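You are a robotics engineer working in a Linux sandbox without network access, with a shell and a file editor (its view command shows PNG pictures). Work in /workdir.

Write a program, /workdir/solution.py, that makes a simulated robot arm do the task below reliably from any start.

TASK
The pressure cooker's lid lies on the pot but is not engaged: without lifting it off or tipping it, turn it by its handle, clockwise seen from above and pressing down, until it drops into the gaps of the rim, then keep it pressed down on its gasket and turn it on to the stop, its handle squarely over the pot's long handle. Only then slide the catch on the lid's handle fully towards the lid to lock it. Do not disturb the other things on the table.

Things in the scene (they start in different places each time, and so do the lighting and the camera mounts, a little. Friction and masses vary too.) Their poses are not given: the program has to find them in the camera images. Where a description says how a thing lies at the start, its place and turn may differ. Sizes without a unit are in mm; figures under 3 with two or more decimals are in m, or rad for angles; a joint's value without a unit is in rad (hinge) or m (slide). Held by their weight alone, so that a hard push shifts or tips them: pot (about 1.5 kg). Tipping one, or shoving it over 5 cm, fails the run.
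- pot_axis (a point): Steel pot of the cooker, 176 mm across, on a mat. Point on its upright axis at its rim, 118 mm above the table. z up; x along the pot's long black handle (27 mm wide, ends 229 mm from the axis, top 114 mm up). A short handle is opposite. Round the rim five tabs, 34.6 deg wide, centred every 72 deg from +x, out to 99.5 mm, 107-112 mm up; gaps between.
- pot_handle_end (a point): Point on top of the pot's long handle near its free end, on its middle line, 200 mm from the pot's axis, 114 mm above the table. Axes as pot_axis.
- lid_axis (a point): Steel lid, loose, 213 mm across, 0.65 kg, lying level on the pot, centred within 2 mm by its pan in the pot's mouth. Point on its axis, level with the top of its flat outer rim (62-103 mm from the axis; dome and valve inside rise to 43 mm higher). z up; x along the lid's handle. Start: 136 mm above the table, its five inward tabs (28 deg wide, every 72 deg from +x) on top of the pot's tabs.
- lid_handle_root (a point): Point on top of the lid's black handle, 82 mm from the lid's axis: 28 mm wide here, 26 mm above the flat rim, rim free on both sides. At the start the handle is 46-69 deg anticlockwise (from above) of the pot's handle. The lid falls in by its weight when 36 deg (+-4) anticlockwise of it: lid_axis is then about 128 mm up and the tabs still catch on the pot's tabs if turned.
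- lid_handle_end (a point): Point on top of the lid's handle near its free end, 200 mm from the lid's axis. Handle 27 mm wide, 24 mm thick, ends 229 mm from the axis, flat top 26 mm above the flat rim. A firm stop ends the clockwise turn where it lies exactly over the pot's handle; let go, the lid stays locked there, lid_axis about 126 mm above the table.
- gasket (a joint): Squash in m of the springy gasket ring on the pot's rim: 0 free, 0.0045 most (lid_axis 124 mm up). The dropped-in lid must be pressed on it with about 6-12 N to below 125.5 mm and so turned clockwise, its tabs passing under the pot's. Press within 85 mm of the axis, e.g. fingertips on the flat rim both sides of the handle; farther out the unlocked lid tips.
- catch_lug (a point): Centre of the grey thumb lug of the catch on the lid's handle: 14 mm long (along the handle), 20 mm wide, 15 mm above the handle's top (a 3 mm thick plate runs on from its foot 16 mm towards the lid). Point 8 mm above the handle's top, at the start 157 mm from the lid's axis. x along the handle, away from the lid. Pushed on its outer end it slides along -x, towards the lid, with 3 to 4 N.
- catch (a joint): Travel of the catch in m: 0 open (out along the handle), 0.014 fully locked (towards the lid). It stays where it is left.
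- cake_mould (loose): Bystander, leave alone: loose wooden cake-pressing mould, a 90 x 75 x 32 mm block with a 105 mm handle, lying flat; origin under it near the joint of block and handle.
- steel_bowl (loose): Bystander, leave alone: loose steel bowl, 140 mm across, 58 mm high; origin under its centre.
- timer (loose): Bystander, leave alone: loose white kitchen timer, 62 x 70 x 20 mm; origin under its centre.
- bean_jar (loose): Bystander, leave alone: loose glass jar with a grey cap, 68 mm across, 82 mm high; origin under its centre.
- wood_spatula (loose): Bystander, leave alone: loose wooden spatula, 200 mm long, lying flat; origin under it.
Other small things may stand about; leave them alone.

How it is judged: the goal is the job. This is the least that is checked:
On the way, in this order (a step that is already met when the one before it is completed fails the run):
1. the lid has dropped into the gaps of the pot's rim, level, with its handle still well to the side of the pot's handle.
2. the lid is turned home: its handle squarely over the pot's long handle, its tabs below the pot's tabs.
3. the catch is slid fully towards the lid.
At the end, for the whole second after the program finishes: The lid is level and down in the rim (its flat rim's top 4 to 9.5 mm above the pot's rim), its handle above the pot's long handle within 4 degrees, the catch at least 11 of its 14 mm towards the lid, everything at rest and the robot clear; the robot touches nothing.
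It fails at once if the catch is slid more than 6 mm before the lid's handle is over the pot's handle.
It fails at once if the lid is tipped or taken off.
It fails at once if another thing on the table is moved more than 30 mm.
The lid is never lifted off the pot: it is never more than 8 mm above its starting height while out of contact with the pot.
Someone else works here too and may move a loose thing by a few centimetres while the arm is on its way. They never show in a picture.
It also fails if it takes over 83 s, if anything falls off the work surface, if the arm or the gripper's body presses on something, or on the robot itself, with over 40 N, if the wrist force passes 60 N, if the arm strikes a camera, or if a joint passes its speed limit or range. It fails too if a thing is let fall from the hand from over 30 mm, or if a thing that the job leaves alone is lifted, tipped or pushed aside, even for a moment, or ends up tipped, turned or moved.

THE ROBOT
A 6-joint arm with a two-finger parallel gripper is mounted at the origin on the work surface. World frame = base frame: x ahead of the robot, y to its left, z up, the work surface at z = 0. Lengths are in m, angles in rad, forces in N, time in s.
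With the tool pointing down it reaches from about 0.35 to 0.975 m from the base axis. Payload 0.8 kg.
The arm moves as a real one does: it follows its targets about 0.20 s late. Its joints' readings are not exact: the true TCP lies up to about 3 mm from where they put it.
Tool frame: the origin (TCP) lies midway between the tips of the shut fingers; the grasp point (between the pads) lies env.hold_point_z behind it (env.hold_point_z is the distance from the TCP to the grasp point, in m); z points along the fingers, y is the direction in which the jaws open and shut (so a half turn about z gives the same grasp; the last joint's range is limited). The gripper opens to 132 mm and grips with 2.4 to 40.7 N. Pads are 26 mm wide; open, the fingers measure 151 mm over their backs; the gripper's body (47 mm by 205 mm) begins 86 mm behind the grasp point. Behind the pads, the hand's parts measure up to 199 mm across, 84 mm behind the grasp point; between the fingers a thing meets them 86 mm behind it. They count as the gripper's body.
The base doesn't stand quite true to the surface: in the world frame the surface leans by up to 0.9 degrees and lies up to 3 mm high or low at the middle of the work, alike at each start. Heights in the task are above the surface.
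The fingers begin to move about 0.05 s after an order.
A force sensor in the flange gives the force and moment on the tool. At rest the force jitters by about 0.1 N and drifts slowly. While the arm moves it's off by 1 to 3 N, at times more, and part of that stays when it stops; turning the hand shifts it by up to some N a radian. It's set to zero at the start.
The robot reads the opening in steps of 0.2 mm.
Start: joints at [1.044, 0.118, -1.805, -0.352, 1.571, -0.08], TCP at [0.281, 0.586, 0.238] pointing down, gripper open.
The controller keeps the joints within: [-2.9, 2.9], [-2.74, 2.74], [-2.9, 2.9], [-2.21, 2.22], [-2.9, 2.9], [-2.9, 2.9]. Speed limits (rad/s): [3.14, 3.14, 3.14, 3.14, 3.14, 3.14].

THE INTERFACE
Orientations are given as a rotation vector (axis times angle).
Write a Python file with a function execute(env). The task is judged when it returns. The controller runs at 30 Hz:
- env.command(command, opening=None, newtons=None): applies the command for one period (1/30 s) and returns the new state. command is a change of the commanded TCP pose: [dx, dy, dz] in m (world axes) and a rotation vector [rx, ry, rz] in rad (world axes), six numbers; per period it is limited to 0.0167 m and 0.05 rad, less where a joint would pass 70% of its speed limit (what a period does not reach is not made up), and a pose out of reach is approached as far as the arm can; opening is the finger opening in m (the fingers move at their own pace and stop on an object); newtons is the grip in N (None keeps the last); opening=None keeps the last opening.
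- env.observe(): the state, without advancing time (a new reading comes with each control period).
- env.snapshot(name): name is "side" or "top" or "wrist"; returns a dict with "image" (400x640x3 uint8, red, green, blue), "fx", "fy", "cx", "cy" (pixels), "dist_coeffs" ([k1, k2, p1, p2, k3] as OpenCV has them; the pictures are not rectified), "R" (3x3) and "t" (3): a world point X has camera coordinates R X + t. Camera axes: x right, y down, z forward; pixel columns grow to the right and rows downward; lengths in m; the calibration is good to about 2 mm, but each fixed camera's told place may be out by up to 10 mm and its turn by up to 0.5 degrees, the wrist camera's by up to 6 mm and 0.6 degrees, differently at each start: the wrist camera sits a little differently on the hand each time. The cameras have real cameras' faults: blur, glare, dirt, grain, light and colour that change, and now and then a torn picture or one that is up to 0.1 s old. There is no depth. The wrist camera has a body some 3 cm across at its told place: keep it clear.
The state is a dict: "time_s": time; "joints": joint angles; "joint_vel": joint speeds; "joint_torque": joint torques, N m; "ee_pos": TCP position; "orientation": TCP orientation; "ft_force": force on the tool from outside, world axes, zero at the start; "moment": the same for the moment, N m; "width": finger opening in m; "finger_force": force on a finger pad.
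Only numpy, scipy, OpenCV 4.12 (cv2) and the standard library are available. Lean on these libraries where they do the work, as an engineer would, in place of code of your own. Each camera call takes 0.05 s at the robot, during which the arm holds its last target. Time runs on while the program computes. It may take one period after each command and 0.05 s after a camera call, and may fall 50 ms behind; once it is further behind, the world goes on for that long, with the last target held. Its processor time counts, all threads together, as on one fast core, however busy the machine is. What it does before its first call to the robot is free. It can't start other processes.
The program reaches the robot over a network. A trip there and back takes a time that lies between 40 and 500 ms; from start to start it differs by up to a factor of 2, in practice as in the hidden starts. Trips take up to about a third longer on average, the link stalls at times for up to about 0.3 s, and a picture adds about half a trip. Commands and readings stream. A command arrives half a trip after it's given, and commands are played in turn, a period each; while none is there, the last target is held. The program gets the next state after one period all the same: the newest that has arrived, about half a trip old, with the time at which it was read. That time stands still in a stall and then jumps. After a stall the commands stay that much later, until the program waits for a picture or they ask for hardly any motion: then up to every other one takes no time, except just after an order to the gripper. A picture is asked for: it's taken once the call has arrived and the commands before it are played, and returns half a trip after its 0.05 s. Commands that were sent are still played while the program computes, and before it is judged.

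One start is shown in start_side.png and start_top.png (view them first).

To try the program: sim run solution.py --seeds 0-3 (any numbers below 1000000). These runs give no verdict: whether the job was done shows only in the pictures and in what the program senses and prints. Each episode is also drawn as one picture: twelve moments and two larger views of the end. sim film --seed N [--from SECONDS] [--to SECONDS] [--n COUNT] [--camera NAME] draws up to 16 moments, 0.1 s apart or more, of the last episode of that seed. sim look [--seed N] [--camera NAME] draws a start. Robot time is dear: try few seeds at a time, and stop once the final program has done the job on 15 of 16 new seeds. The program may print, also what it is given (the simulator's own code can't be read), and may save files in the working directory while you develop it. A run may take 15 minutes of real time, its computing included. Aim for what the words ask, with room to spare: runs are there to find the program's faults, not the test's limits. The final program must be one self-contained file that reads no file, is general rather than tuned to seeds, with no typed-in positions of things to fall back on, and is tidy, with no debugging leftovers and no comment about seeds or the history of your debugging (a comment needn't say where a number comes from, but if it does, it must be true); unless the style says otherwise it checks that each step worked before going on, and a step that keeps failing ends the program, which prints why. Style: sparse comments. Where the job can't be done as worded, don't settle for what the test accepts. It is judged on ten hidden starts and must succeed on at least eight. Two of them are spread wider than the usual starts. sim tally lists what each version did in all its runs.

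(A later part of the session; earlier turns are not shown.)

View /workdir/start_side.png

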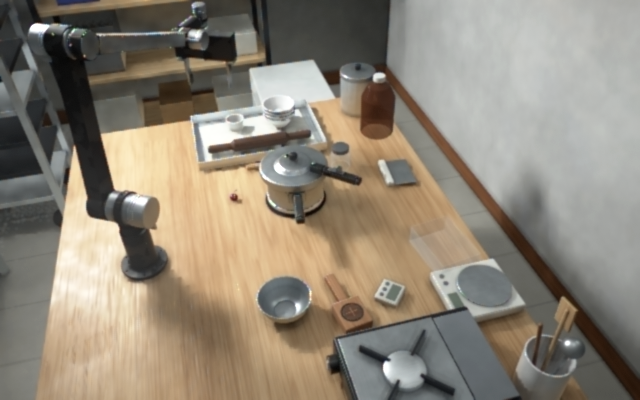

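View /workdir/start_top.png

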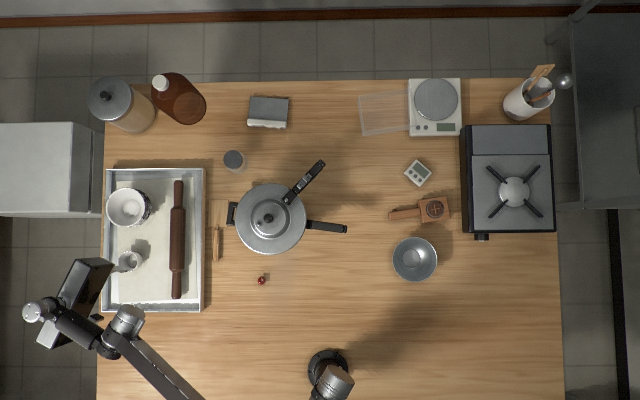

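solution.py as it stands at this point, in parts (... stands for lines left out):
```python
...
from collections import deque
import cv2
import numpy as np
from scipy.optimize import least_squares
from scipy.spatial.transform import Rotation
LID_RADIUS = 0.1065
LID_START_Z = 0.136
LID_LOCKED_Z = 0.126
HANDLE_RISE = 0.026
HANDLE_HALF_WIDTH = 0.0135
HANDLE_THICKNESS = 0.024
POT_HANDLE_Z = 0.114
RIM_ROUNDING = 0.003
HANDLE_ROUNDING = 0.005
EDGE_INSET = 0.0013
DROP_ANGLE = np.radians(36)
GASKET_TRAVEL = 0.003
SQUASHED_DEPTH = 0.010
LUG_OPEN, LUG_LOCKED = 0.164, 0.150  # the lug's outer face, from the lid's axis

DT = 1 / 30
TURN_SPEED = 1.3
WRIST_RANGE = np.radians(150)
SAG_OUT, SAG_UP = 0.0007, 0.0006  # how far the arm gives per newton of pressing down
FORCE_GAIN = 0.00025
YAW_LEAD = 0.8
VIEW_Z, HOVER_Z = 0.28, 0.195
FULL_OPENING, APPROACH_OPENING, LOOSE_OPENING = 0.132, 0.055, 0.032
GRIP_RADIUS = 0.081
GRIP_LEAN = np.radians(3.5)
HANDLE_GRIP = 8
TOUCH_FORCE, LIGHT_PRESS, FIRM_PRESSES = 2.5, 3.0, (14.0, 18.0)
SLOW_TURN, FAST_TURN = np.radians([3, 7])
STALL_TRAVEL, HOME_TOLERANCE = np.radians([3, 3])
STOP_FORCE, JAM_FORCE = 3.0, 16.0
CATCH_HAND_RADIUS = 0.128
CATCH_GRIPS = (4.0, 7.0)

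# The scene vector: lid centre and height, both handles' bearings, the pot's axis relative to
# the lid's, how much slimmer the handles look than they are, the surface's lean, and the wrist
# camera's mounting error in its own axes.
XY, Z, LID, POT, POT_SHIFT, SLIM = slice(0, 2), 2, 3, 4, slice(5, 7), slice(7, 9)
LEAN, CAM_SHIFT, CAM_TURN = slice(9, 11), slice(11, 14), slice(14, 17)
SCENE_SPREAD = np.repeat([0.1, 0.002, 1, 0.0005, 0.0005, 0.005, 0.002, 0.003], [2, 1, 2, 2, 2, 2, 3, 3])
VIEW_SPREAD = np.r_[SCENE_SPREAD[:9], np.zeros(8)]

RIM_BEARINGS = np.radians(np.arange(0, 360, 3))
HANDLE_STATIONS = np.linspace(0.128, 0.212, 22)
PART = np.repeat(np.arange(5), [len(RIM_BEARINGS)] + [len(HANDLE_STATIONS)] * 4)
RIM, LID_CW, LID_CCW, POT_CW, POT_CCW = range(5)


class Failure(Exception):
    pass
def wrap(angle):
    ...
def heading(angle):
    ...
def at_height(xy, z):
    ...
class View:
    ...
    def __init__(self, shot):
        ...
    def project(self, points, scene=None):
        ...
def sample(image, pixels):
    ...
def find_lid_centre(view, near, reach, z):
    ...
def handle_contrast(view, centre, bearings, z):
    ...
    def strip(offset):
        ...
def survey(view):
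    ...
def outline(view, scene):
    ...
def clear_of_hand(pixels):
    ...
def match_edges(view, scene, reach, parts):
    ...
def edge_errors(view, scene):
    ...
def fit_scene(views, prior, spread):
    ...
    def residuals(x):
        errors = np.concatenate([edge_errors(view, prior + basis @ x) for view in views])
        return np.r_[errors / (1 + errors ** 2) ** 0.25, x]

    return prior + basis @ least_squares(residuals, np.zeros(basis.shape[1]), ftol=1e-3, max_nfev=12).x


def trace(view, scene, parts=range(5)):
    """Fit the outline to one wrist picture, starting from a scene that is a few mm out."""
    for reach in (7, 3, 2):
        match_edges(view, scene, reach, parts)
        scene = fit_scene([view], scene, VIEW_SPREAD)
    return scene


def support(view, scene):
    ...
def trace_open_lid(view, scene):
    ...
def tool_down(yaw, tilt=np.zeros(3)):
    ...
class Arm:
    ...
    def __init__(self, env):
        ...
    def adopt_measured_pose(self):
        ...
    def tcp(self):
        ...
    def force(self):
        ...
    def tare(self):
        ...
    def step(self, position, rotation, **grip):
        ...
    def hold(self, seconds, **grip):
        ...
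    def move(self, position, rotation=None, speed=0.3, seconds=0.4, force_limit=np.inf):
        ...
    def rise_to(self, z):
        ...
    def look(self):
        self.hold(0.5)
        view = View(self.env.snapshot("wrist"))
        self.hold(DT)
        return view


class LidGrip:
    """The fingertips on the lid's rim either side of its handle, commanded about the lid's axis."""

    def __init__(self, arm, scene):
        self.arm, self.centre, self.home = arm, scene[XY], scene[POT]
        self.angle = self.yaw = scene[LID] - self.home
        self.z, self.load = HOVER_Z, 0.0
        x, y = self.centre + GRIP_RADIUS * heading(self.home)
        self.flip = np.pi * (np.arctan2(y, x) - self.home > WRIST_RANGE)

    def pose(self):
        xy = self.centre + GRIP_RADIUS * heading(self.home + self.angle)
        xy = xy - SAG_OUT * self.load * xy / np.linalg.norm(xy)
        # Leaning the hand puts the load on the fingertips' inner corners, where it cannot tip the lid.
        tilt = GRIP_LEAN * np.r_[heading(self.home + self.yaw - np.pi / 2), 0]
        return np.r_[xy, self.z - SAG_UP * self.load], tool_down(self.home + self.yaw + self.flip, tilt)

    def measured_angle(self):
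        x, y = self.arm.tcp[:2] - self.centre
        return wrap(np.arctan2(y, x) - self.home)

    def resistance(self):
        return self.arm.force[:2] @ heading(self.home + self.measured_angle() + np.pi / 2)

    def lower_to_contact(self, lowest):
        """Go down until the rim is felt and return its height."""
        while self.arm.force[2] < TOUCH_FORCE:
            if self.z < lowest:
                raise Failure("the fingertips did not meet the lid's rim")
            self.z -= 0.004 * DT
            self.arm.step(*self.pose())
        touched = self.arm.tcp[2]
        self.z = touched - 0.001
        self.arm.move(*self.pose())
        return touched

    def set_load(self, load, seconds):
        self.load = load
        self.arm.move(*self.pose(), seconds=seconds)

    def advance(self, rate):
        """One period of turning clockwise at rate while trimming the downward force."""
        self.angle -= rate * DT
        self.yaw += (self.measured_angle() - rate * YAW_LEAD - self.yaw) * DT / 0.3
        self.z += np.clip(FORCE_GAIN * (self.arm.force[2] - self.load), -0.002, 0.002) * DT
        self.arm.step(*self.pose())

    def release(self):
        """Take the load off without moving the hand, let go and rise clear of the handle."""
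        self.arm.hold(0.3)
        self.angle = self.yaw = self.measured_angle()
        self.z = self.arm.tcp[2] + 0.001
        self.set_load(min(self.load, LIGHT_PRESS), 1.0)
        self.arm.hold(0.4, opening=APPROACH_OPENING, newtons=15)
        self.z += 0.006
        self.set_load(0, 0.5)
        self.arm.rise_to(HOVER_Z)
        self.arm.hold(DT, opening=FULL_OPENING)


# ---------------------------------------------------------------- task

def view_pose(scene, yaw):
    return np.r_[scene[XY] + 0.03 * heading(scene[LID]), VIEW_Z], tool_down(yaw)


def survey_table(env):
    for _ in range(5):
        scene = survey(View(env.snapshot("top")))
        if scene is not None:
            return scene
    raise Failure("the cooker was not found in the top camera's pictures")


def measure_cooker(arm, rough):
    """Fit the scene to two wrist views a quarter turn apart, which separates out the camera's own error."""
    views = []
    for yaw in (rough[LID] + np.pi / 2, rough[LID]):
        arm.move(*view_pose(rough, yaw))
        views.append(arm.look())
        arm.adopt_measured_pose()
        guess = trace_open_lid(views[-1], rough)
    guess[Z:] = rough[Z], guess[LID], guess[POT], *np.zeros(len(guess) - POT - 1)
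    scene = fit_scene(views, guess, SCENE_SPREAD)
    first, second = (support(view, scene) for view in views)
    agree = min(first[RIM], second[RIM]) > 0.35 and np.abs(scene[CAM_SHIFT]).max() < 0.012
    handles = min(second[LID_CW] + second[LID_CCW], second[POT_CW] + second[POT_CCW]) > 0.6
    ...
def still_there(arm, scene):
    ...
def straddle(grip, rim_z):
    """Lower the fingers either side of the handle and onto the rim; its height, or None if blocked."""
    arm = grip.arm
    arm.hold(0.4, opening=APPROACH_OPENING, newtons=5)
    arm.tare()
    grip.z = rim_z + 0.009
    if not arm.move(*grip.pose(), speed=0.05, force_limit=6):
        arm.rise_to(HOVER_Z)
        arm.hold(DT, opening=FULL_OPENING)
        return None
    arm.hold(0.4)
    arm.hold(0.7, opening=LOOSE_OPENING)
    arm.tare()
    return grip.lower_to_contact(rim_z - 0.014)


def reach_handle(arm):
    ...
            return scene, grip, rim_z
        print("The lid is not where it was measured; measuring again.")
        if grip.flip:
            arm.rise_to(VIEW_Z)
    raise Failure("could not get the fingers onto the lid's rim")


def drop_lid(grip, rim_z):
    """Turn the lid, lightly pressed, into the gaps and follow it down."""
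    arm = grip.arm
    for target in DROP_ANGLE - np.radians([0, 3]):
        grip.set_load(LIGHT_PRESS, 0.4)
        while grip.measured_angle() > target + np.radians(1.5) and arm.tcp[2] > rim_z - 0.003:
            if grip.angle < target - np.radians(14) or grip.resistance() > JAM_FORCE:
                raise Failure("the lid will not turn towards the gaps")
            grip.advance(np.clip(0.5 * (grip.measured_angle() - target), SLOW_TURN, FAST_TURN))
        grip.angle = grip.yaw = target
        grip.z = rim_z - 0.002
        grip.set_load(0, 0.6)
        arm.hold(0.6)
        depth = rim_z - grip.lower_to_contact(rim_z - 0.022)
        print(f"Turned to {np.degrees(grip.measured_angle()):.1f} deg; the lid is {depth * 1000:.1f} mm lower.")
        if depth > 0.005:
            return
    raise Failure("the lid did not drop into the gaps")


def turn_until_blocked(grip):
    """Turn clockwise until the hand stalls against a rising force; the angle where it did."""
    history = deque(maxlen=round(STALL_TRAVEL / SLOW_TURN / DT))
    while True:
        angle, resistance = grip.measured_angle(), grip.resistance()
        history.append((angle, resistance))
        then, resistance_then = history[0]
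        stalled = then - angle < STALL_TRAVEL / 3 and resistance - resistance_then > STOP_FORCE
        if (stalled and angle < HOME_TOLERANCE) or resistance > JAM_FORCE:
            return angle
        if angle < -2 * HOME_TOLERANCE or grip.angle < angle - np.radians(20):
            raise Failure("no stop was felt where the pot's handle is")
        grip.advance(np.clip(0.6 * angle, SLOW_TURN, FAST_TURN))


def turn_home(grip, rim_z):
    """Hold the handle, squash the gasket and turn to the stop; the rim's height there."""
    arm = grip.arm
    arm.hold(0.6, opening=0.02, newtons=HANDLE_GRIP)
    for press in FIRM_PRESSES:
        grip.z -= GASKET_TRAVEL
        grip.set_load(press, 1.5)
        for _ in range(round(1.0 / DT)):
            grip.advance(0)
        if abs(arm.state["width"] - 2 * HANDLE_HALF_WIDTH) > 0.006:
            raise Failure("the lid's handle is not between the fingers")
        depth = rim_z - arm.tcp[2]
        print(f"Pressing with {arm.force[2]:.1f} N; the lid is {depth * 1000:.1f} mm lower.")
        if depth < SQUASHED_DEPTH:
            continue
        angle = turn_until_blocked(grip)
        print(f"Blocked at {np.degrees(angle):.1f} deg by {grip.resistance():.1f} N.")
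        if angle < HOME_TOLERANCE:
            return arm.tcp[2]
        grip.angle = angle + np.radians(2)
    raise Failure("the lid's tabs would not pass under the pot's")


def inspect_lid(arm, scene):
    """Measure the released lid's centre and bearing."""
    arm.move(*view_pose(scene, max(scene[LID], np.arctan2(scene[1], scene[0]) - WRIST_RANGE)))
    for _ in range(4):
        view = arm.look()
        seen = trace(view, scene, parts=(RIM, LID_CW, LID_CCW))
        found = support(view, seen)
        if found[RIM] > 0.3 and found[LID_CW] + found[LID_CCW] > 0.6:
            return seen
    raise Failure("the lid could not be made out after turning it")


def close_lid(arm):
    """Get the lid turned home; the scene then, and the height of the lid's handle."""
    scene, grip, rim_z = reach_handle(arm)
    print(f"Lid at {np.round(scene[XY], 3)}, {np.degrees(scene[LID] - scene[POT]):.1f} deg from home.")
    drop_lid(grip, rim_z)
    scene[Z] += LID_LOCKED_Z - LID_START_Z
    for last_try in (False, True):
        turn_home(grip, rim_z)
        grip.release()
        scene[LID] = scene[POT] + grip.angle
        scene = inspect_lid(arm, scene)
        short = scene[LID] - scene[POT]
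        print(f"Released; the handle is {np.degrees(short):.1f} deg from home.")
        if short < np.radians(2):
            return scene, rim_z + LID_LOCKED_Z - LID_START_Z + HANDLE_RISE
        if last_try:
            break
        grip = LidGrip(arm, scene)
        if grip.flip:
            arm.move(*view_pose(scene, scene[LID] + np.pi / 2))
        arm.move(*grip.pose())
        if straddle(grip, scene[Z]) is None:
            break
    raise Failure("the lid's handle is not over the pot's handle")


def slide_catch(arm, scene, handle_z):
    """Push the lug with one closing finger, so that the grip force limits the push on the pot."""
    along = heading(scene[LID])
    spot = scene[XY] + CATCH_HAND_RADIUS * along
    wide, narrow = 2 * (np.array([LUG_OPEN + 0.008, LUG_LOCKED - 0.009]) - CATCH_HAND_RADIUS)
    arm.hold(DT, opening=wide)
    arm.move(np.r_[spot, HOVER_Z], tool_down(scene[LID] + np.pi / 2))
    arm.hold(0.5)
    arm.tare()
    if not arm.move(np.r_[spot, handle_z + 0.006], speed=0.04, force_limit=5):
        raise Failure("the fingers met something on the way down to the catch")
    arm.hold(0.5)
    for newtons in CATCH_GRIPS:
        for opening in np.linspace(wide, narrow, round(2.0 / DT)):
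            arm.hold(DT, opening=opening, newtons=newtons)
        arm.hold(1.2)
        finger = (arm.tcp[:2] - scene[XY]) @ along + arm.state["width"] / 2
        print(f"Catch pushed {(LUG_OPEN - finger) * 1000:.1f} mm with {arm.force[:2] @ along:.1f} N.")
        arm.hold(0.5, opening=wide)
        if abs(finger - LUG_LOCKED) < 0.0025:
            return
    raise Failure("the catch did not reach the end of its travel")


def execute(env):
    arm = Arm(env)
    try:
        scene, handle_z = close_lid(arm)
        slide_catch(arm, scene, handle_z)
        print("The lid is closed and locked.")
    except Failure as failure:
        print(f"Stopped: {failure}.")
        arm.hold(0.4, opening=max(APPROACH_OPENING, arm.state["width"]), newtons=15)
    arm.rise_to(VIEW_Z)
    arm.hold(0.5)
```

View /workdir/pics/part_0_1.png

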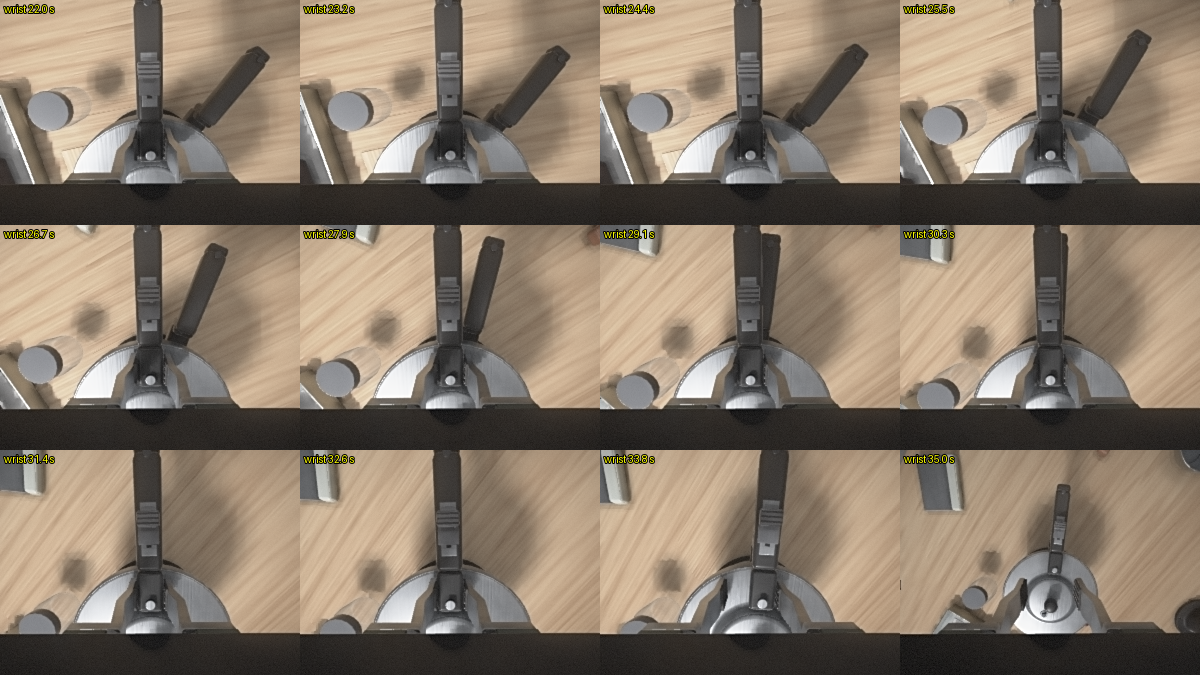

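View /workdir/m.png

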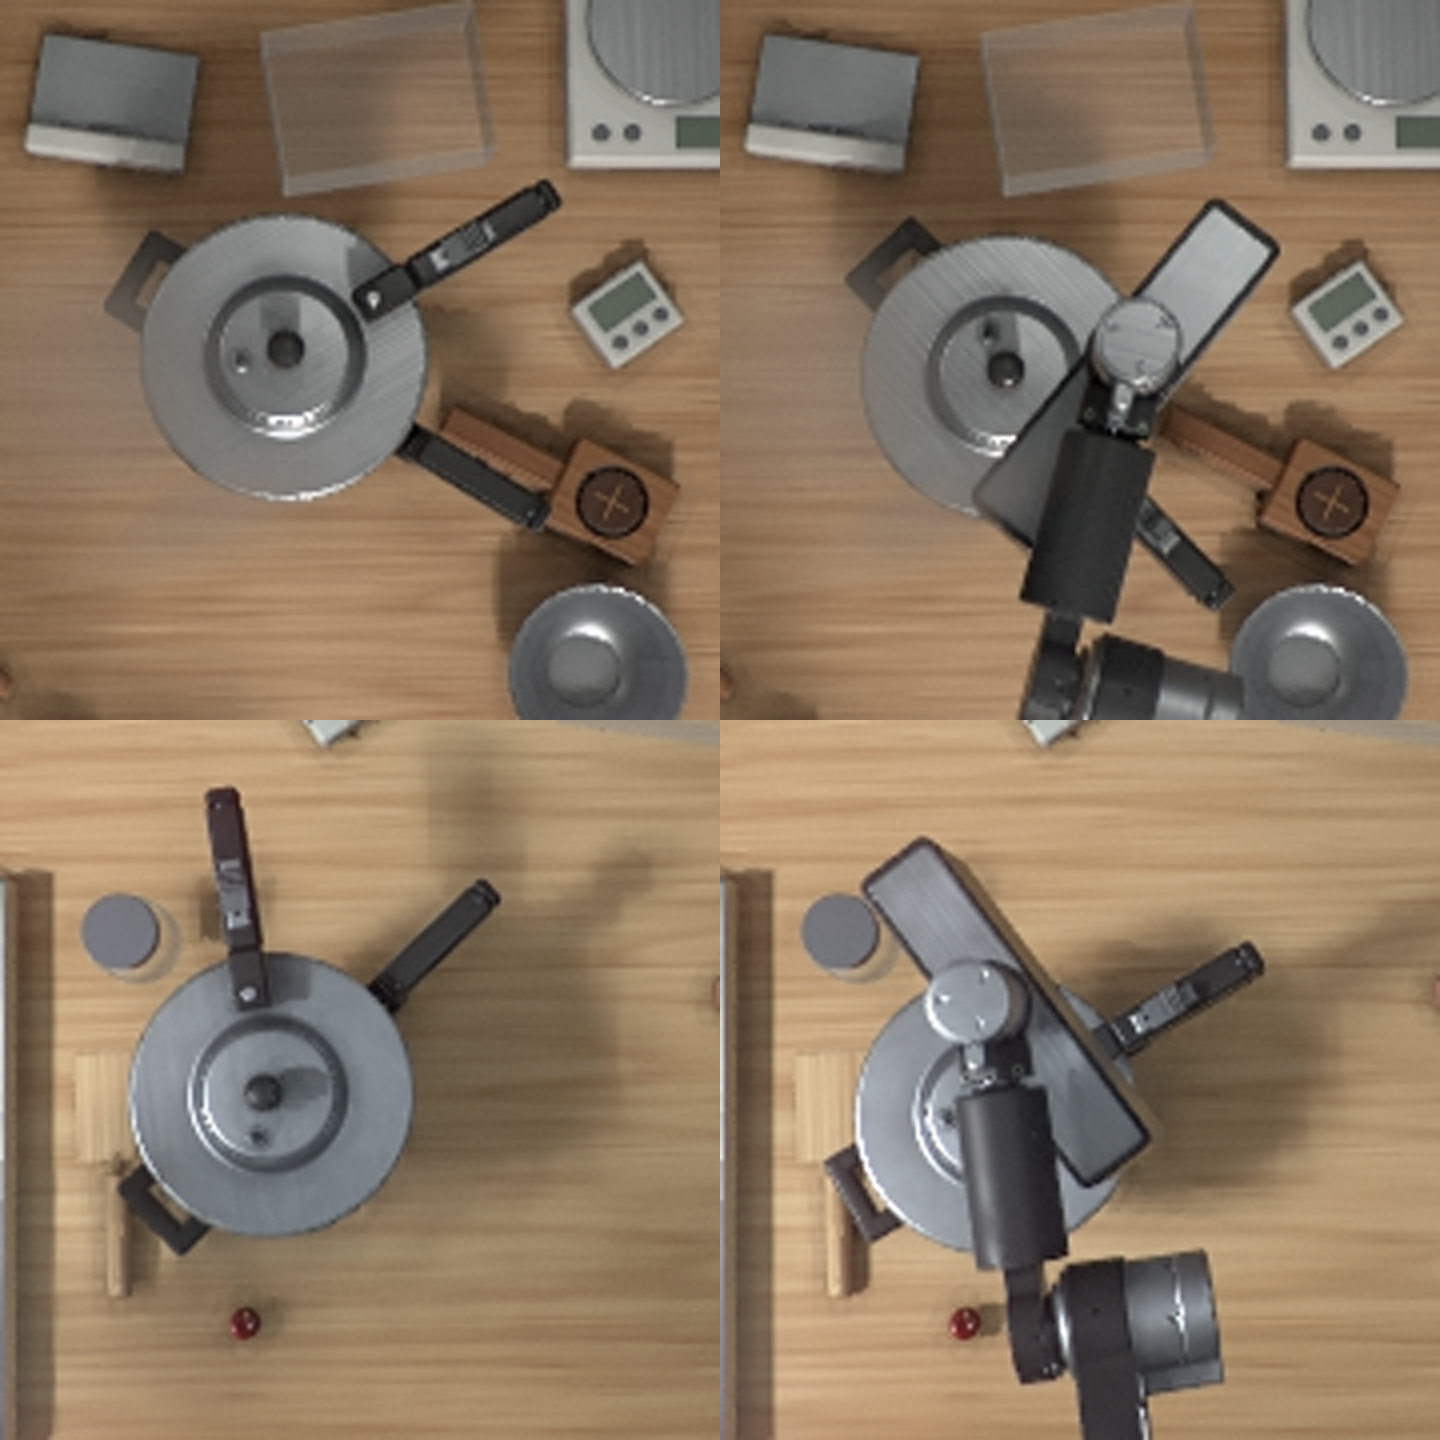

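```bash
cd /workdir; cat > pl3.py <<'E'
import glob,pickle,sys,numpy as np
from scipy.spatial.transform import Rotation as Ro
np.set_printoptions(precision=2,suppress=True,linewidth=200,floatmode='fixed')
def load(f):
  SC,shots,log=pickle.load(open(f,'rb')); sc=SC[0]
  free=[s for _,_,_,s in log if s['ee_pos'][2]>.145 and s['time_s']>3 and np.abs(s['joint_vel']).max()<.15 and s['finger_force']==0]
  def A(s): return np.c_[Ro.from_rotvec(s['orientation']).as_matrix()[:,:2],np.eye(3)]
  AA=np.vstack([A(s) for s in free]); out=[]
  for k in ('ft_force','moment'):
    y=np.concatenate([s[k] for s in free]); b=np.linalg.lstsq(AA,y,rcond=None)[0]; out.append(b)
  return sc,log,A,out
if __name__=='__main__':
 for f in sys.argv[1:]:
  sc,log,A,(bf,bm)=load(f); print(f,bf,bm)
  L=[l for l in log if l[3]['ee_pos'][2]<.14]
  for i in range(0,len(L)-17,18):
    o=[]
    for tag,p,f0,s in L[i:i+18]:
        d=s['ee_pos'][:2]-sc[:2]; r=np.hypot(*d); a=np.degrees((np.arctan2(d[1],d[0])-sc[4]+np.pi)%(2*np.pi)-np.pi); d/=r; M=np.array([[d[0],d[1],0],[-d[1],d[0],0],[0,0,1]])
        F=M@(s['ft_force']-A(s)@bf); m=M@(s['moment']-A(s)@bm)
        fl=np.array([r,0,0])-.2*M@Ro.from_rotvec(s['orientation']).as_matrix()[:,2]
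        o.append(np.r_[s['time_s'],a,r*1e3,s['ee_pos'][2]*1e3,F,m,m[2]+np.cross(fl,F)[2]])
    print(tag[-22:],np.mean(o,0))
E
python3 pl3.py data/r_215848797.pkl data/r_215843996.pkl
```

```text
data/r_215848797.pkl [ 6.53 -1.94 -2.05 -6.87 -0.91] [ 0.06  0.19 -0.27  0.08 -0.10]
addle/lower_to_contact [ 13.29  61.64  80.39 138.84   0.14   0.12   0.08  -0.00   0.00  -0.02  -0.02]
/lower_to_contact/move [ 13.89  61.96  80.25 137.02  -1.02  -1.18   1.84  -0.16   0.16  -0.01  -0.09]
drop_lid/set_load/move [ 14.49  62.78  80.89 136.70  -2.42  -2.83   6.45  -0.41   0.45   0.03  -0.16]
e_lid/drop_lid/advance [ 15.09  63.04  81.03 136.65  -2.72  -3.69  10.28  -0.58   0.55   0.08  -0.17]
e_lid/drop_lid/advance [ 15.69  62.25  79.79 136.75   0.93   0.72   7.33   0.15  -0.17   0.10   0.15]
e_lid/drop_lid/advance [ 16.28  58.88  78.08 136.73   1.61   2.49   5.92   0.44  -0.36   0.08   0.24]
e_lid/drop_lid/advance [ 16.89  52.21  77.87 136.62   1.54   5.47   5.39   0.96  -0.33  -0.01   0.35]
e_lid/drop_lid/advance [ 17.49  46.30  78.16 136.49   0.70   4.43   5.61   0.96  -0.09   0.01   0.31]
e_lid/drop_lid/advance [ 18.09  42.50  78.13 136.45  -0.13   4.74   5.97   0.99   0.00   0.03   0.35]
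drop_lid/set_load/move [ 18.69  37.37  79.35 133.62  -0.32   3.67   4.86   0.79   0.08  -0.00   0.24]
lose_lid/drop_lid/hold [ 19.29  32.97  81.76 129.70  -0.18  -0.36   0.05  -0.05   0.02  -0.02  -0.05]
p_lid/lower_to_contact [ 19.89  34.14  82.06 131.56  -0.72  -0.76  -0.85  -0.14   0.07  -0.04  -0.09]
p_lid/lower_to_contact [ 20.49  34.66  82.20 132.37  -0.11  -0.59  -1.16  -0.15   0.02  -0.05  -0.09]
/lower_to_contact/move [ 21.09  35.86  81.79 132.80  -0.11  -1.55   0.63  -0.30  -0.02  -0.06  -0.17]
drop_lid/set_load/move [ 21.69  36.60  80.96 130.21  -0.61  -0.86   0.71  -0.19  -0.01  -0.05  -0.11]
drop_lid/set_load/move [ 22.25  36.00  78.71 128.35  -0.36   1.03   1.14   0.27  -0.04  -0.03   0.04]
lose_lid/drop_lid/hold [ 22.89  32.64  78.27 128.53   0.01   1.69   1.19   0.32  -0.02  -0.03   0.09]
p_lid/lower_to_contact [ 23.49  30.75  78.48 129.99  -0.21   0.80  -0.80   0.15   0.06  -0.01   0.04]
p_lid/lower_to_contact [ 24.04  31.07  81.31 131.18  -0.02   0.35  -0.84   0.02   0.03  -0.02   0.00]
p_lid/lower_to_contact [ 24.69  32.24  81.50 130.62  -0.33  -0.29   0.03  -0.01   0.02  -0.03  -0.05]
p_lid/lower_to_contact [ 25.29  32.86  81.66 128.69  -0.63  -1.25   0.84  -0.20   0.07  -0.03  -0.11]
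ose_lid/turn_home/hold [ 25.89  33.48  81.80 127.37  -0.41  -1.54   3.99  -0.23   0.06  -0.02  -0.13]
urn_home/set_load/move [ 26.49  33.08  81.80 126.30   0.50  -0.64   5.24   0.11  -0.08   0.01  -0.03]
urn_home/set_load/move [ 27.06  32.84  81.77 125.96   1.20   1.97   5.47   0.62  -0.23   0.03   0.17]
urn_home/set_load/move [ 27.69  32.59  81.76 124.67   0.69   2.66   9.49   0.30  -0.06   0.03   0.21]
_lid/turn_home/advance [ 28.27  32.63  81.80 124.25   0.03   1.36  16.76  -0.42   0.15  -0.03   0.06]
_lid/turn_home/advance [ 28.87  32.63  81.77 124.31   0.17   2.49  16.49  -0.31   0.08   0.01   0.18]
_until_blocked/advance [ 29.49  31.66  81.72 124.34   0.43   2.74  15.50  -0.23  -0.02   0.19   0.38]
_until_blocked/advance [ 30.07  27.36  81.26 124.31   0.33   0.77  17.48  -0.56  -0.09   0.35   0.40]
_until_blocked/advance [ 30.69  23.57  80.64 124.29   0.67   0.96  17.10  -0.51  -0.14   0.35   0.41]
_until_blocked/advance [ 31.29  19.42  80.44 124.27   0.41   1.75  15.75  -0.33  -0.13   0.28   0.39]
_until_blocked/advance [ 31.87  15.26  80.88 124.24   0.07   1.96  15.57  -0.23  -0.11   0.24   0.37]
_until_blocked/advance [ 32.49  10.81  81.33 124.21   0.01   1.98  14.90  -0.18  -0.08   0.23   0.36]
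_until_blocked/advance [ 33.09   6.79  81.66 124.18  -0.36   1.89  14.77  -0.13  -0.05   0.21   0.34]
_until_blocked/advance [ 33.69   4.04  81.95 124.17  -0.69   2.69  13.66  -0.00   0.00   0.19   0.37]
_until_blocked/advance [ 34.29   2.09  82.12 124.15  -0.54   2.47  14.02  -0.00  -0.01   0.20   0.37]
_until_blocked/advance [ 34.89   0.23  82.23 124.14  -0.97   2.20  14.11  -0.03  -0.02   0.22   0.37]
_until_blocked/advance [ 35.49  -1.49  82.43 124.13  -0.51   2.52  13.09   0.07  -0.00   0.26   0.44]
_until_blocked/advance [ 36.09  -3.15  82.92 124.12  -0.63   2.46  13.79   0.07  -0.01   0.29   0.46]
_until_blocked/advance [ 36.69  -4.82  83.42 124.10  -0.92   2.31  13.27   0.04   0.01   0.29   0.45]
rise_to/move [ 37.29  -6.21  84.22 124.15  -0.82   3.80  12.61   0.26   0.08   0.20   0.48]
rise_to/move [ 37.89  -6.20  87.12 124.48  -1.61   5.46   9.69   0.87   0.32  -0.06   0.35]
data/r_215843996.pkl [-2.24  4.35 -3.07  3.93 -0.86] [-0.02 -0.03 -0.03  0.04 -0.02]
addle/lower_to_contact [ 11.92  55.55  80.93 138.82   0.49  -0.74  -0.27  -0.00   0.01   0.01  -0.05]
addle/lower_to_contact [ 12.52  55.55  80.94 136.46  -0.02  -0.42   0.76  -0.01   0.02   0.00  -0.02]
/lower_to_contact/move [ 13.12  55.62  81.85 135.55  -2.25  -0.31   4.47  -0.04   0.43   0.00  -0.02]
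e_lid/drop_lid/advance [ 13.72  55.66  82.30 135.51  -0.93  -0.09   6.52  -0.03   0.19   0.01   0.01]
e_lid/drop_lid/advance [ 14.32  55.52  82.08 135.45  -1.17   0.04   9.59  -0.02   0.21   0.16   0.16]
e_lid/drop_lid/advance [ 14.92  55.17  81.44 135.52   0.95   0.42   7.84   0.02  -0.18   0.15   0.18]
e_lid/drop_lid/advance [ 15.51  53.94  80.40 135.71   1.94   1.75   6.29   0.25  -0.36   0.04   0.17]
e_lid/drop_lid/advance [ 16.12  49.96  78.92 135.80   1.89   3.40   5.95   0.55  -0.47   0.05   0.28]
drop_lid/set_load/move [ 16.72  42.32  77.66 134.95   1.98   3.83   5.40   0.64  -0.41   0.03   0.28]
drop_lid/set_load/move [ 17.32  33.58  75.14 129.23  -0.32   1.25  -0.37   0.17   0.12   0.00   0.08]
lose_lid/drop_lid/hold [ 17.92  34.47  81.19 134.67  -0.02   0.50  -0.19   0.01   0.01  -0.01   0.03]
p_lid/lower_to_contact [ 18.52  35.85  81.20 133.31   0.20  -0.54   0.22  -0.01   0.01  -0.02  -0.06]
p_lid/lower_to_contact [ 19.12  36.00  82.18 132.15   0.46  -0.97   0.11  -0.02   0.02  -0.02  -0.09]
p_lid/lower_to_contact [ 19.72  36.00  82.32 129.86   0.39  -1.07  -0.06  -0.02   0.02  -0.03  -0.10]
/lower_to_contact/move [ 20.32  36.02  81.60 127.08  -1.01  -1.33   2.18  -0.12   0.27  -0.02  -0.11]
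ose_lid/turn_home/hold [ 20.92  36.05  81.89 125.64  -1.33  -2.05   5.27  -0.16   0.38  -0.03  -0.18]
urn_home/set_load/move [ 21.52  35.26  82.30 125.54   0.22  -0.81   5.57  -0.08   0.07   0.13   0.07]
urn_home/set_load/move [ 22.12  35.33  81.84 125.07   2.59  -0.39   6.79  -0.08  -0.38   0.12   0.09]
urn_home/set_load/move [ 22.72  35.21  81.19 123.66   2.86   0.82  10.91  -0.19  -0.26   0.08   0.13]
_lid/turn_home/advance [ 23.32  35.19  81.15 123.54   2.92   1.97  13.41  -0.23  -0.29   0.10   0.23]
_until_blocked/advance [ 23.92  35.18  81.14 123.54   3.33   1.73  13.32  -0.25  -0.34   0.26   0.37]
_until_blocked/advance [ 24.52  34.16  80.73 123.50   1.39  -0.19  14.46  -0.48   0.02   0.34   0.33]
_until_blocked/advance [ 25.12  31.18  80.01 123.50   1.54  -0.15  14.55  -0.54   0.03   0.41   0.40]
_until_blocked/advance [ 25.72  27.28  79.72 123.50   1.38   0.65  14.41  -0.56   0.06   0.35   0.39]
_until_blocked/advance [ 26.32  23.04  79.62 123.49   1.22   0.30  14.30  -0.61   0.09   0.32   0.34]
_until_blocked/advance [ 26.90  19.00  79.64 123.48   1.01   0.08  14.99  -0.65   0.07   0.30   0.31]
_until_blocked/advance [ 27.52  15.20  79.69 123.47   1.21   0.89  14.48  -0.63   0.02   0.28   0.34]
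_until_blocked/advance [ 28.12  10.95  79.84 123.48   1.83   1.53  14.49  -0.62  -0.05   0.26   0.36]
_until_blocked/advance [ 28.72   6.96  80.04 123.49   2.11   1.65  13.95  -0.54  -0.15   0.22   0.33]
_until_blocked/advance [ 29.32   4.26  80.29 123.51   2.00   2.59  13.81  -0.46  -0.23   0.20   0.36]
_until_blocked/advance [ 29.92   2.35  80.39 123.51   1.97   1.79  14.19  -0.50  -0.23   0.18   0.30]
_until_blocked/advance [ 30.52   0.52  80.43 123.51   1.35   2.45  14.26  -0.51  -0.22   0.21   0.37]
_until_blocked/advance [ 31.12  -1.21  80.47 123.52   2.06   2.31  14.04  -0.46  -0.27   0.22   0.38]
_until_blocked/advance [ 31.72  -2.84  80.36 123.54   1.66   2.00  13.98  -0.37  -0.32   0.26   0.40]
_until_blocked/advance [ 32.32  -4.58  80.27 123.53   1.34   1.99  14.44  -0.40  -0.31   0.27   0.40]
hold [ 32.92  -5.95  79.86 123.69   1.69   2.47  13.89  -0.11  -0.38   0.19   0.36]
rise_to/move [ 33.52  -5.90  76.93 124.33   2.86   5.41  10.20   0.77  -0.54  -0.03   0.32]
```

```bash
cd /workdir; cat >> p_vision.py <<'E'


def handle_gap(view, scene, least, most):
    """The angle by which the pot's handle still lies clockwise of the lid's, sought from least to most."""
    scene = trace(view, scene, (LID_CW, LID_CCW), BEARING_SPREAD)

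    def edge(part, gap):
        scene[POT] = scene[LID] - gap
        points, normals = (a[PART == part] for a in outline(view, scene))
        steps = np.array([-0.004, -0.002, 0.002, 0.004])[:, None, None]
        values = sample(view.brightness, view.project(points + steps * normals, scene))
        return np.median((values[2:] - values[:2]).mean(0))

    gaps = np.arange(max(least, HIDDEN_GAP), most, np.radians(0.25))
    strength = np.array([edge(POT_CW, gap) for gap in gaps])
    if least < HIDDEN_GAP and strength.max() < 0.6 * edge(LID_CW, 0):
        return 0.0
    if strength.max() < 0.1:
        raise Failure("the pot's handle could not be made out")
    return gaps[strength.argmax()]
E
python3 - <<'E'
s=open('p_vision.py').read()
s=s.replace("def trace(view, scene, parts=range(5)):","def trace(view, scene, parts=range(5), spread=VIEW_SPREAD):").replace("fit_scene([view], scene, VIEW_SPREAD)","fit_scene([view], scene, spread)")
s=s.replace("np.zeros(8)]\n","np.zeros(8)]\nBEARING_SPREAD = np.eye(len(SCENE_SPREAD))[LID]\nHIDDEN_GAP = np.radians(2.5)  # below this the pot's handle barely shows beside the lid's\n")
s=s.replace("TOUCH_FORCE, LIGHT_PRESS, FIRM_PRESSES = 2.5, 3.0, (14.0, 18.0)","LIGHT_PRESS, FIRM_PRESS, MAX_PRESS = 2.5, 10.0, 17.0")
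s=s.replace("STALL_TRAVEL, HOME_TOLERANCE = np.radians([3, 3])\nSTOP_FORCE, JAM_FORCE = 3.0, 16.0","CHECK_ANGLE, TAB_ANGLE = np.radians([17, 28])\nJAM_FORCE = 16.0")
s=s.replace("FORCE_GAIN = 0.00025","FORCE_GAIN, FORCE_DAMPING = 0.0003, 0.00025")
open('p_vision.py','w').write(s)

s=open('p_motion.py').read()
a=s.index('class LidGrip'); b=s.index('# ---------------------------------------------------------------- task')
s=s[:a]+'''class LidGrip:
    """The fingertips on the lid's rim either side of its handle, commanded about the lid's axis."""

    def __init__(self, arm, scene):
        self.arm, self.scene = arm, scene.copy()
        self.bearing = self.yaw = scene[LID]
        self.z, self.load, self.excess = HOVER_Z, 0.0, 0.0
        x, y = scene[XY] + GRIP_RADIUS * heading(scene[POT])
        self.flip = np.pi * (np.arctan2(y, x) - scene[POT] > WRIST_RANGE)

    def pose(self):
        xy = self.scene[XY] + GRIP_RADIUS * heading(self.bearing)
        xy = xy - SAG_OUT * self.load * xy / np.linalg.norm(xy)
        z = self.z - SAG_UP * self.load + FORCE_DAMPING * self.excess
        # Leaning the hand puts the load on the fingertips' inner corners, where it cannot tip the lid.
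        tilt = GRIP_LEAN * np.r_[heading(self.yaw - np.pi / 2), 0]
        return np.r_[xy, z], tool_down(self.yaw + self.flip, tilt)

    def measured_bearing(self):
        x, y = self.arm.tcp[:2] - self.scene[XY]
        return self.bearing + wrap(np.arctan2(y, x) - self.bearing)

    def to_go(self):
        return self.measured_bearing() - self.scene[POT]

    def lower_to_contact(self, force, lowest):
        """Go down until the rim pushes back with force and return its height."""
        while self.arm.force[2] < force:
            if self.z < lowest:
                raise Failure("the fingertips did not meet the lid's rim")
            self.z -= 0.004 * DT
            self.arm.step(*self.pose())
        return self.arm.tcp[2]

    def set_load(self, load, seconds):
        self.load, self.excess = load, 0.0
        self.arm.move(*self.pose(), seconds=seconds)

    def advance(self, rate):
        """One period of turning clockwise at rate while trimming the downward force."""
        bearing, force = self.measured_bearing(), self.arm.force
        if bearing - self.bearing > np.radians(18) or np.linalg.norm(force[:2]) > JAM_FORCE:
            raise Failure("the lid is jammed")
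        self.bearing -= rate * DT
        self.yaw += (bearing - rate * YAW_LEAD - self.yaw) * DT / 0.3
        self.excess += (force[2] - self.load - self.excess) * DT / 0.4
        self.z += np.clip(FORCE_GAIN * self.excess, -0.002, 0.002) * DT
        self.arm.step(*self.pose())

    def press(self, seconds):
        for _ in range(round(seconds / DT)):
            self.advance(0)

    def turn_to(self, angle, lowest=0.0):
        """Turn until angle is left to go, or until the hand sinks below lowest."""
        while self.to_go() > angle and self.arm.tcp[2] > lowest:
            self.advance(np.clip(SLOW_TURN + 0.5 * (self.to_go() - angle), SLOW_TURN, FAST_TURN))

    def check_gap(self, most):
        """See how far the lid really has to go, as the pot can turn on its mat along with it."""
        view = self.arm.look()
        self.scene[LID] = self.measured_bearing()
        gap = handle_gap(view, self.scene, self.to_go() - np.radians(4), most + np.radians(3))
        print(f"The handles are {np.degrees(gap):.1f} deg apart (expected {np.degrees(self.to_go()):.1f}).")
        self.scene[POT] = self.scene[LID] - gap
        return gap

    def release(self):
        """Take the load off without moving the hand, let go and rise clear of the handle."""
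        self.arm.hold(0.3)
        self.bearing = self.yaw = self.measured_bearing()
        self.z = self.arm.tcp[2] + 0.001
        self.set_load(min(self.load, LIGHT_PRESS), 0.8)
        self.arm.hold(0.4, opening=APPROACH_OPENING, newtons=15)
        self.z += 0.008
        self.set_load(0, 0.8)
        self.arm.rise_to(HOVER_Z)
        self.arm.hold(DT, opening=FULL_OPENING)


'''+s[b:]
s=s.replace("return grip.lower_to_contact(rim_z - 0.014)","rim_z = grip.z = grip.lower_to_contact(LIGHT_PRESS, rim_z - 0.014)\n    arm.move(*grip.pose())\n    return rim_z")
a=s.index('def drop_lid'); b=s.index('def slide_catch')
s=s[:a]+'''def drop_lid(grip, rim_z):
    """Turn the lid, lightly pressed, into the gaps and follow it down."""
    arm = grip.arm
    start_gap = grip.to_go()
    for _ in range(3):
        grip.z = rim_z + SAG_UP * LIGHT_PRESS
        grip.set_load(LIGHT_PRESS, 0.4)
        grip.turn_to(DROP_ANGLE + np.radians(1.5), lowest=rim_z - 0.003)
        grip.bearing = grip.yaw = grip.scene[POT] + DROP_ANGLE
        grip.z = min(arm.tcp[2], rim_z - 0.001)
        grip.set_load(0, 0.6)
        depth = rim_z - grip.lower_to_contact(5, rim_z - 0.022)
        print(f"At {np.degrees(grip.to_go()):.1f} deg the lid is {depth * 1000:.1f} mm lower.")
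        if depth > 0.005:
            grip.z = arm.tcp[2] - 0.001
            return
        grip.check_gap(start_gap)
    raise Failure("the lid did not drop into the gaps")


def turn_home(grip, rim_z):
    """Hold the handle, squash the gasket and turn until the pot's handle is hidden under the lid's."""
    arm = grip.arm
    arm.hold(0.5, opening=0.02, newtons=HANDLE_GRIP)
    press, gap = FIRM_PRESS, grip.to_go() + np.radians(4)
    for _ in range(6):
        if press != grip.load:
            grip.set_load(press, 1.2)
            grip.press(1.0)
            depth = rim_z - arm.tcp[2]
            print(f"Pressing with {arm.force[2]:.1f} N; the lid is {depth * 1000:.1f} mm lower.")
        if abs(arm.state["width"] - 2 * HANDLE_HALF_WIDTH) > 0.006:
            raise Failure("the lid's handle is not between the fingers")
        if gap > TAB_ANGLE and depth < SQUASHED_DEPTH and press < MAX_PRESS:
            press += 3.5
            continue
        if gap > TAB_ANGLE:
            grip.turn_to(CHECK_ANGLE)
        else:
            grip.turn_to(np.radians(2.5))
            for _ in range(round(np.radians(3.5) / SLOW_TURN / DT)):
                grip.advance(SLOW_TURN)
        gap = grip.check_gap(gap)
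        if gap < HIDDEN_GAP:
            return
        # The pot came along: either the tabs caught, or the gasket drags more than the mat.
        if gap > TAB_ANGLE:
            press = min(press + 3.5, MAX_PRESS)
        elif gap > CHECK_ANGLE + np.radians(5):
            press = 0.7 * FIRM_PRESS
    raise Failure("the lid could not be turned home")


def inspect_lid(arm, scene):
    """Measure the released lid's centre and bearing, and see that it is still home."""
    arm.move(*view_pose(scene, max(scene[LID], np.arctan2(scene[1], scene[0]) - WRIST_RANGE)))
    for _ in range(4):
        view = arm.look()
        guess = scene.copy()
        guess[XY] = find_lid_centre(view, scene[XY], 0.04, scene[Z])[0]
        bearings = scene[LID] + np.radians(np.arange(-12, 13))
        guess[LID] = bearings[handle_contrast(view, guess[XY], bearings, scene[Z] + HANDLE_RISE).argmax()]
        seen = trace(view, guess, parts=(RIM, LID_CW, LID_CCW))
        found = support(view, seen)
        if found[RIM] > 0.3 and found[LID_CW] + found[LID_CCW] > 0.6:
            gap = handle_gap(view, seen, 0, np.radians(10))
            print("INSPECT", (seen - scene)[:3] * 1000, np.degrees(seen[LID] - scene[LID]), found, np.degrees(gap))
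            if gap > np.radians(3.5):
                raise Failure("the lid's handle is not over the pot's handle")
            return seen
    raise Failure("the lid could not be made out after turning it")


def close_lid(arm):
    """Get the lid turned home; the scene then, and the height of the lid's handle."""
    scene, grip, rim_z = reach_handle(arm)
    print(f"Lid at {np.round(scene[XY], 3)}, {np.degrees(scene[LID] - scene[POT]):.1f} deg from home.")
    try:
        drop_lid(grip, rim_z)
        grip.scene[Z] += LID_LOCKED_Z - LID_START_Z
        turn_home(grip, rim_z)
    finally:
        grip.release()
    return inspect_lid(arm, grip.scene), rim_z + LID_LOCKED_Z - LID_START_Z + HANDLE_RISE


'''+s[b:]
s=s.replace('''        arm.hold(0.4, opening=max(APPROACH_OPENING, arm.state["width"]), newtons=15)\n''','')
open('p_motion.py','w').write(s)
E
cat p_vision.py p_motion.py > solution.py; cat solution.py p_dbg.py > dbg.py; sim run dbg.py --seeds 0-3
```

```text
seed 0: ran (48.66 s)
  peaks (forces smoothed over 0.04 s; joint_speed as a share of its limit): {'wrist_N': 14.13, 'joint_speed': 0.46}
  printed:
    Lid at [ 0.582 -0.039], 62.5 deg from home.
    At 35.7 deg the lid is 10.2 mm lower.
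    Pressing with 12.7 N; the lid is 12.5 mm lower.
    The handles are 18.4 deg apart (expected 15.4).
    The handles are 0.0 deg apart (expected -2.5).
    INSPECT [-10.21725305   0.38791536  -0.12438994] -2.147898422941513 [0.81666667 1.         0.68181818 0.         0.        ] 2.5
    Catch pushed 16.4 mm with 6.7 N.
    The lid is closed and locked.
    data/r_216291733.pkl
seed 1: ran (38.58 s, 0.07 s of it while the program computed)
  peaks (forces smoothed over 0.04 s; joint_speed as a share of its limit): {'wrist_N': 16.43, 'joint_speed': 0.41}
  printed:
    Lid at [0.466 0.172], 55.5 deg from home.
    At 35.8 deg the lid is 10.6 mm lower.
    Pressing with 9.9 N; the lid is 12.0 mm lower.
    The handles are 16.9 deg apart (expected 16.1).
    The handles are 0.0 deg apart (expected -1.7).
    INSPECT [0.7668334  2.88874652 0.32374912] 5.75270608644701 [0.83333333 0.81818182 0.95454545 0.         0.        ] 4.5
    Stopped: the lid's handle is not over the pot's handle.
    data/r_216257438.pkl
seed 2: ran (48.71 s, 0.06 s of it while the program computed)
  peaks (forces smoothed over 0.04 s; joint_speed as a share of its limit): {'wrist_N': 10.91, 'joint_speed': 0.46}
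  printed:
    Lid at [ 0.583 -0.034], 46.7 deg from home.
    At 36.1 deg the lid is 0.7 mm lower.
    The handles are 40.3 deg apart (expected 36.1).
    At 36.3 deg the lid is 10.8 mm lower.
    Pressing with 10.5 N; the lid is 12.3 mm lower.
    The handles are 15.0 deg apart (expected 15.5).
    The handles are 0.0 deg apart (expected -2.1).
    INSPECT [-7.02735414  2.71479832  0.41510907] -0.8308188985835164 [0.775 1.    1.    0.    0.   ] 0.0
    Catch pushed 13.7 mm with 4.1 N.
    The lid is closed and locked.
    data/r_216288761.pkl
seed 3: ran (50.82 s, 0.05 s of it while the program computed)
  peaks (forces smoothed over 0.04 s; joint_speed as a share of its limit): {'wrist_N': 17.24, 'joint_speed': 0.46}
  printed:
    Lid at [0.441 0.043], 49.5 deg from home.
    At 37.0 deg the lid is 9.9 mm lower.
    Pressing with 9.8 N; the lid is 12.1 mm lower.
    The handles are 16.5 deg apart (expected 15.8).
    The handles are 0.0 deg apart (expected -2.3).
    INSPECT [ 1.28708527 -0.43520583  0.17929421] 2.9328019939088246 [0.84166667 1.         0.95454545 0.         0.        ] 2.5
    Catch pushed 20.5 mm with 5.3 N.
    Catch pushed 21.6 mm with 4.4 N.
    Stopped: the catch did not reach the end of its travel.
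    data/r_216289135.pkl
seed 0 drawn, picture: /workdir/pics/film_23_0.png
seed 1 drawn, picture: /workdir/pics/film_23_1.png
seed 2 drawn, picture: /workdir/pics/film_23_2.png
seed 3 drawn, picture: /workdir/pics/film_23_3.png
4 run
```

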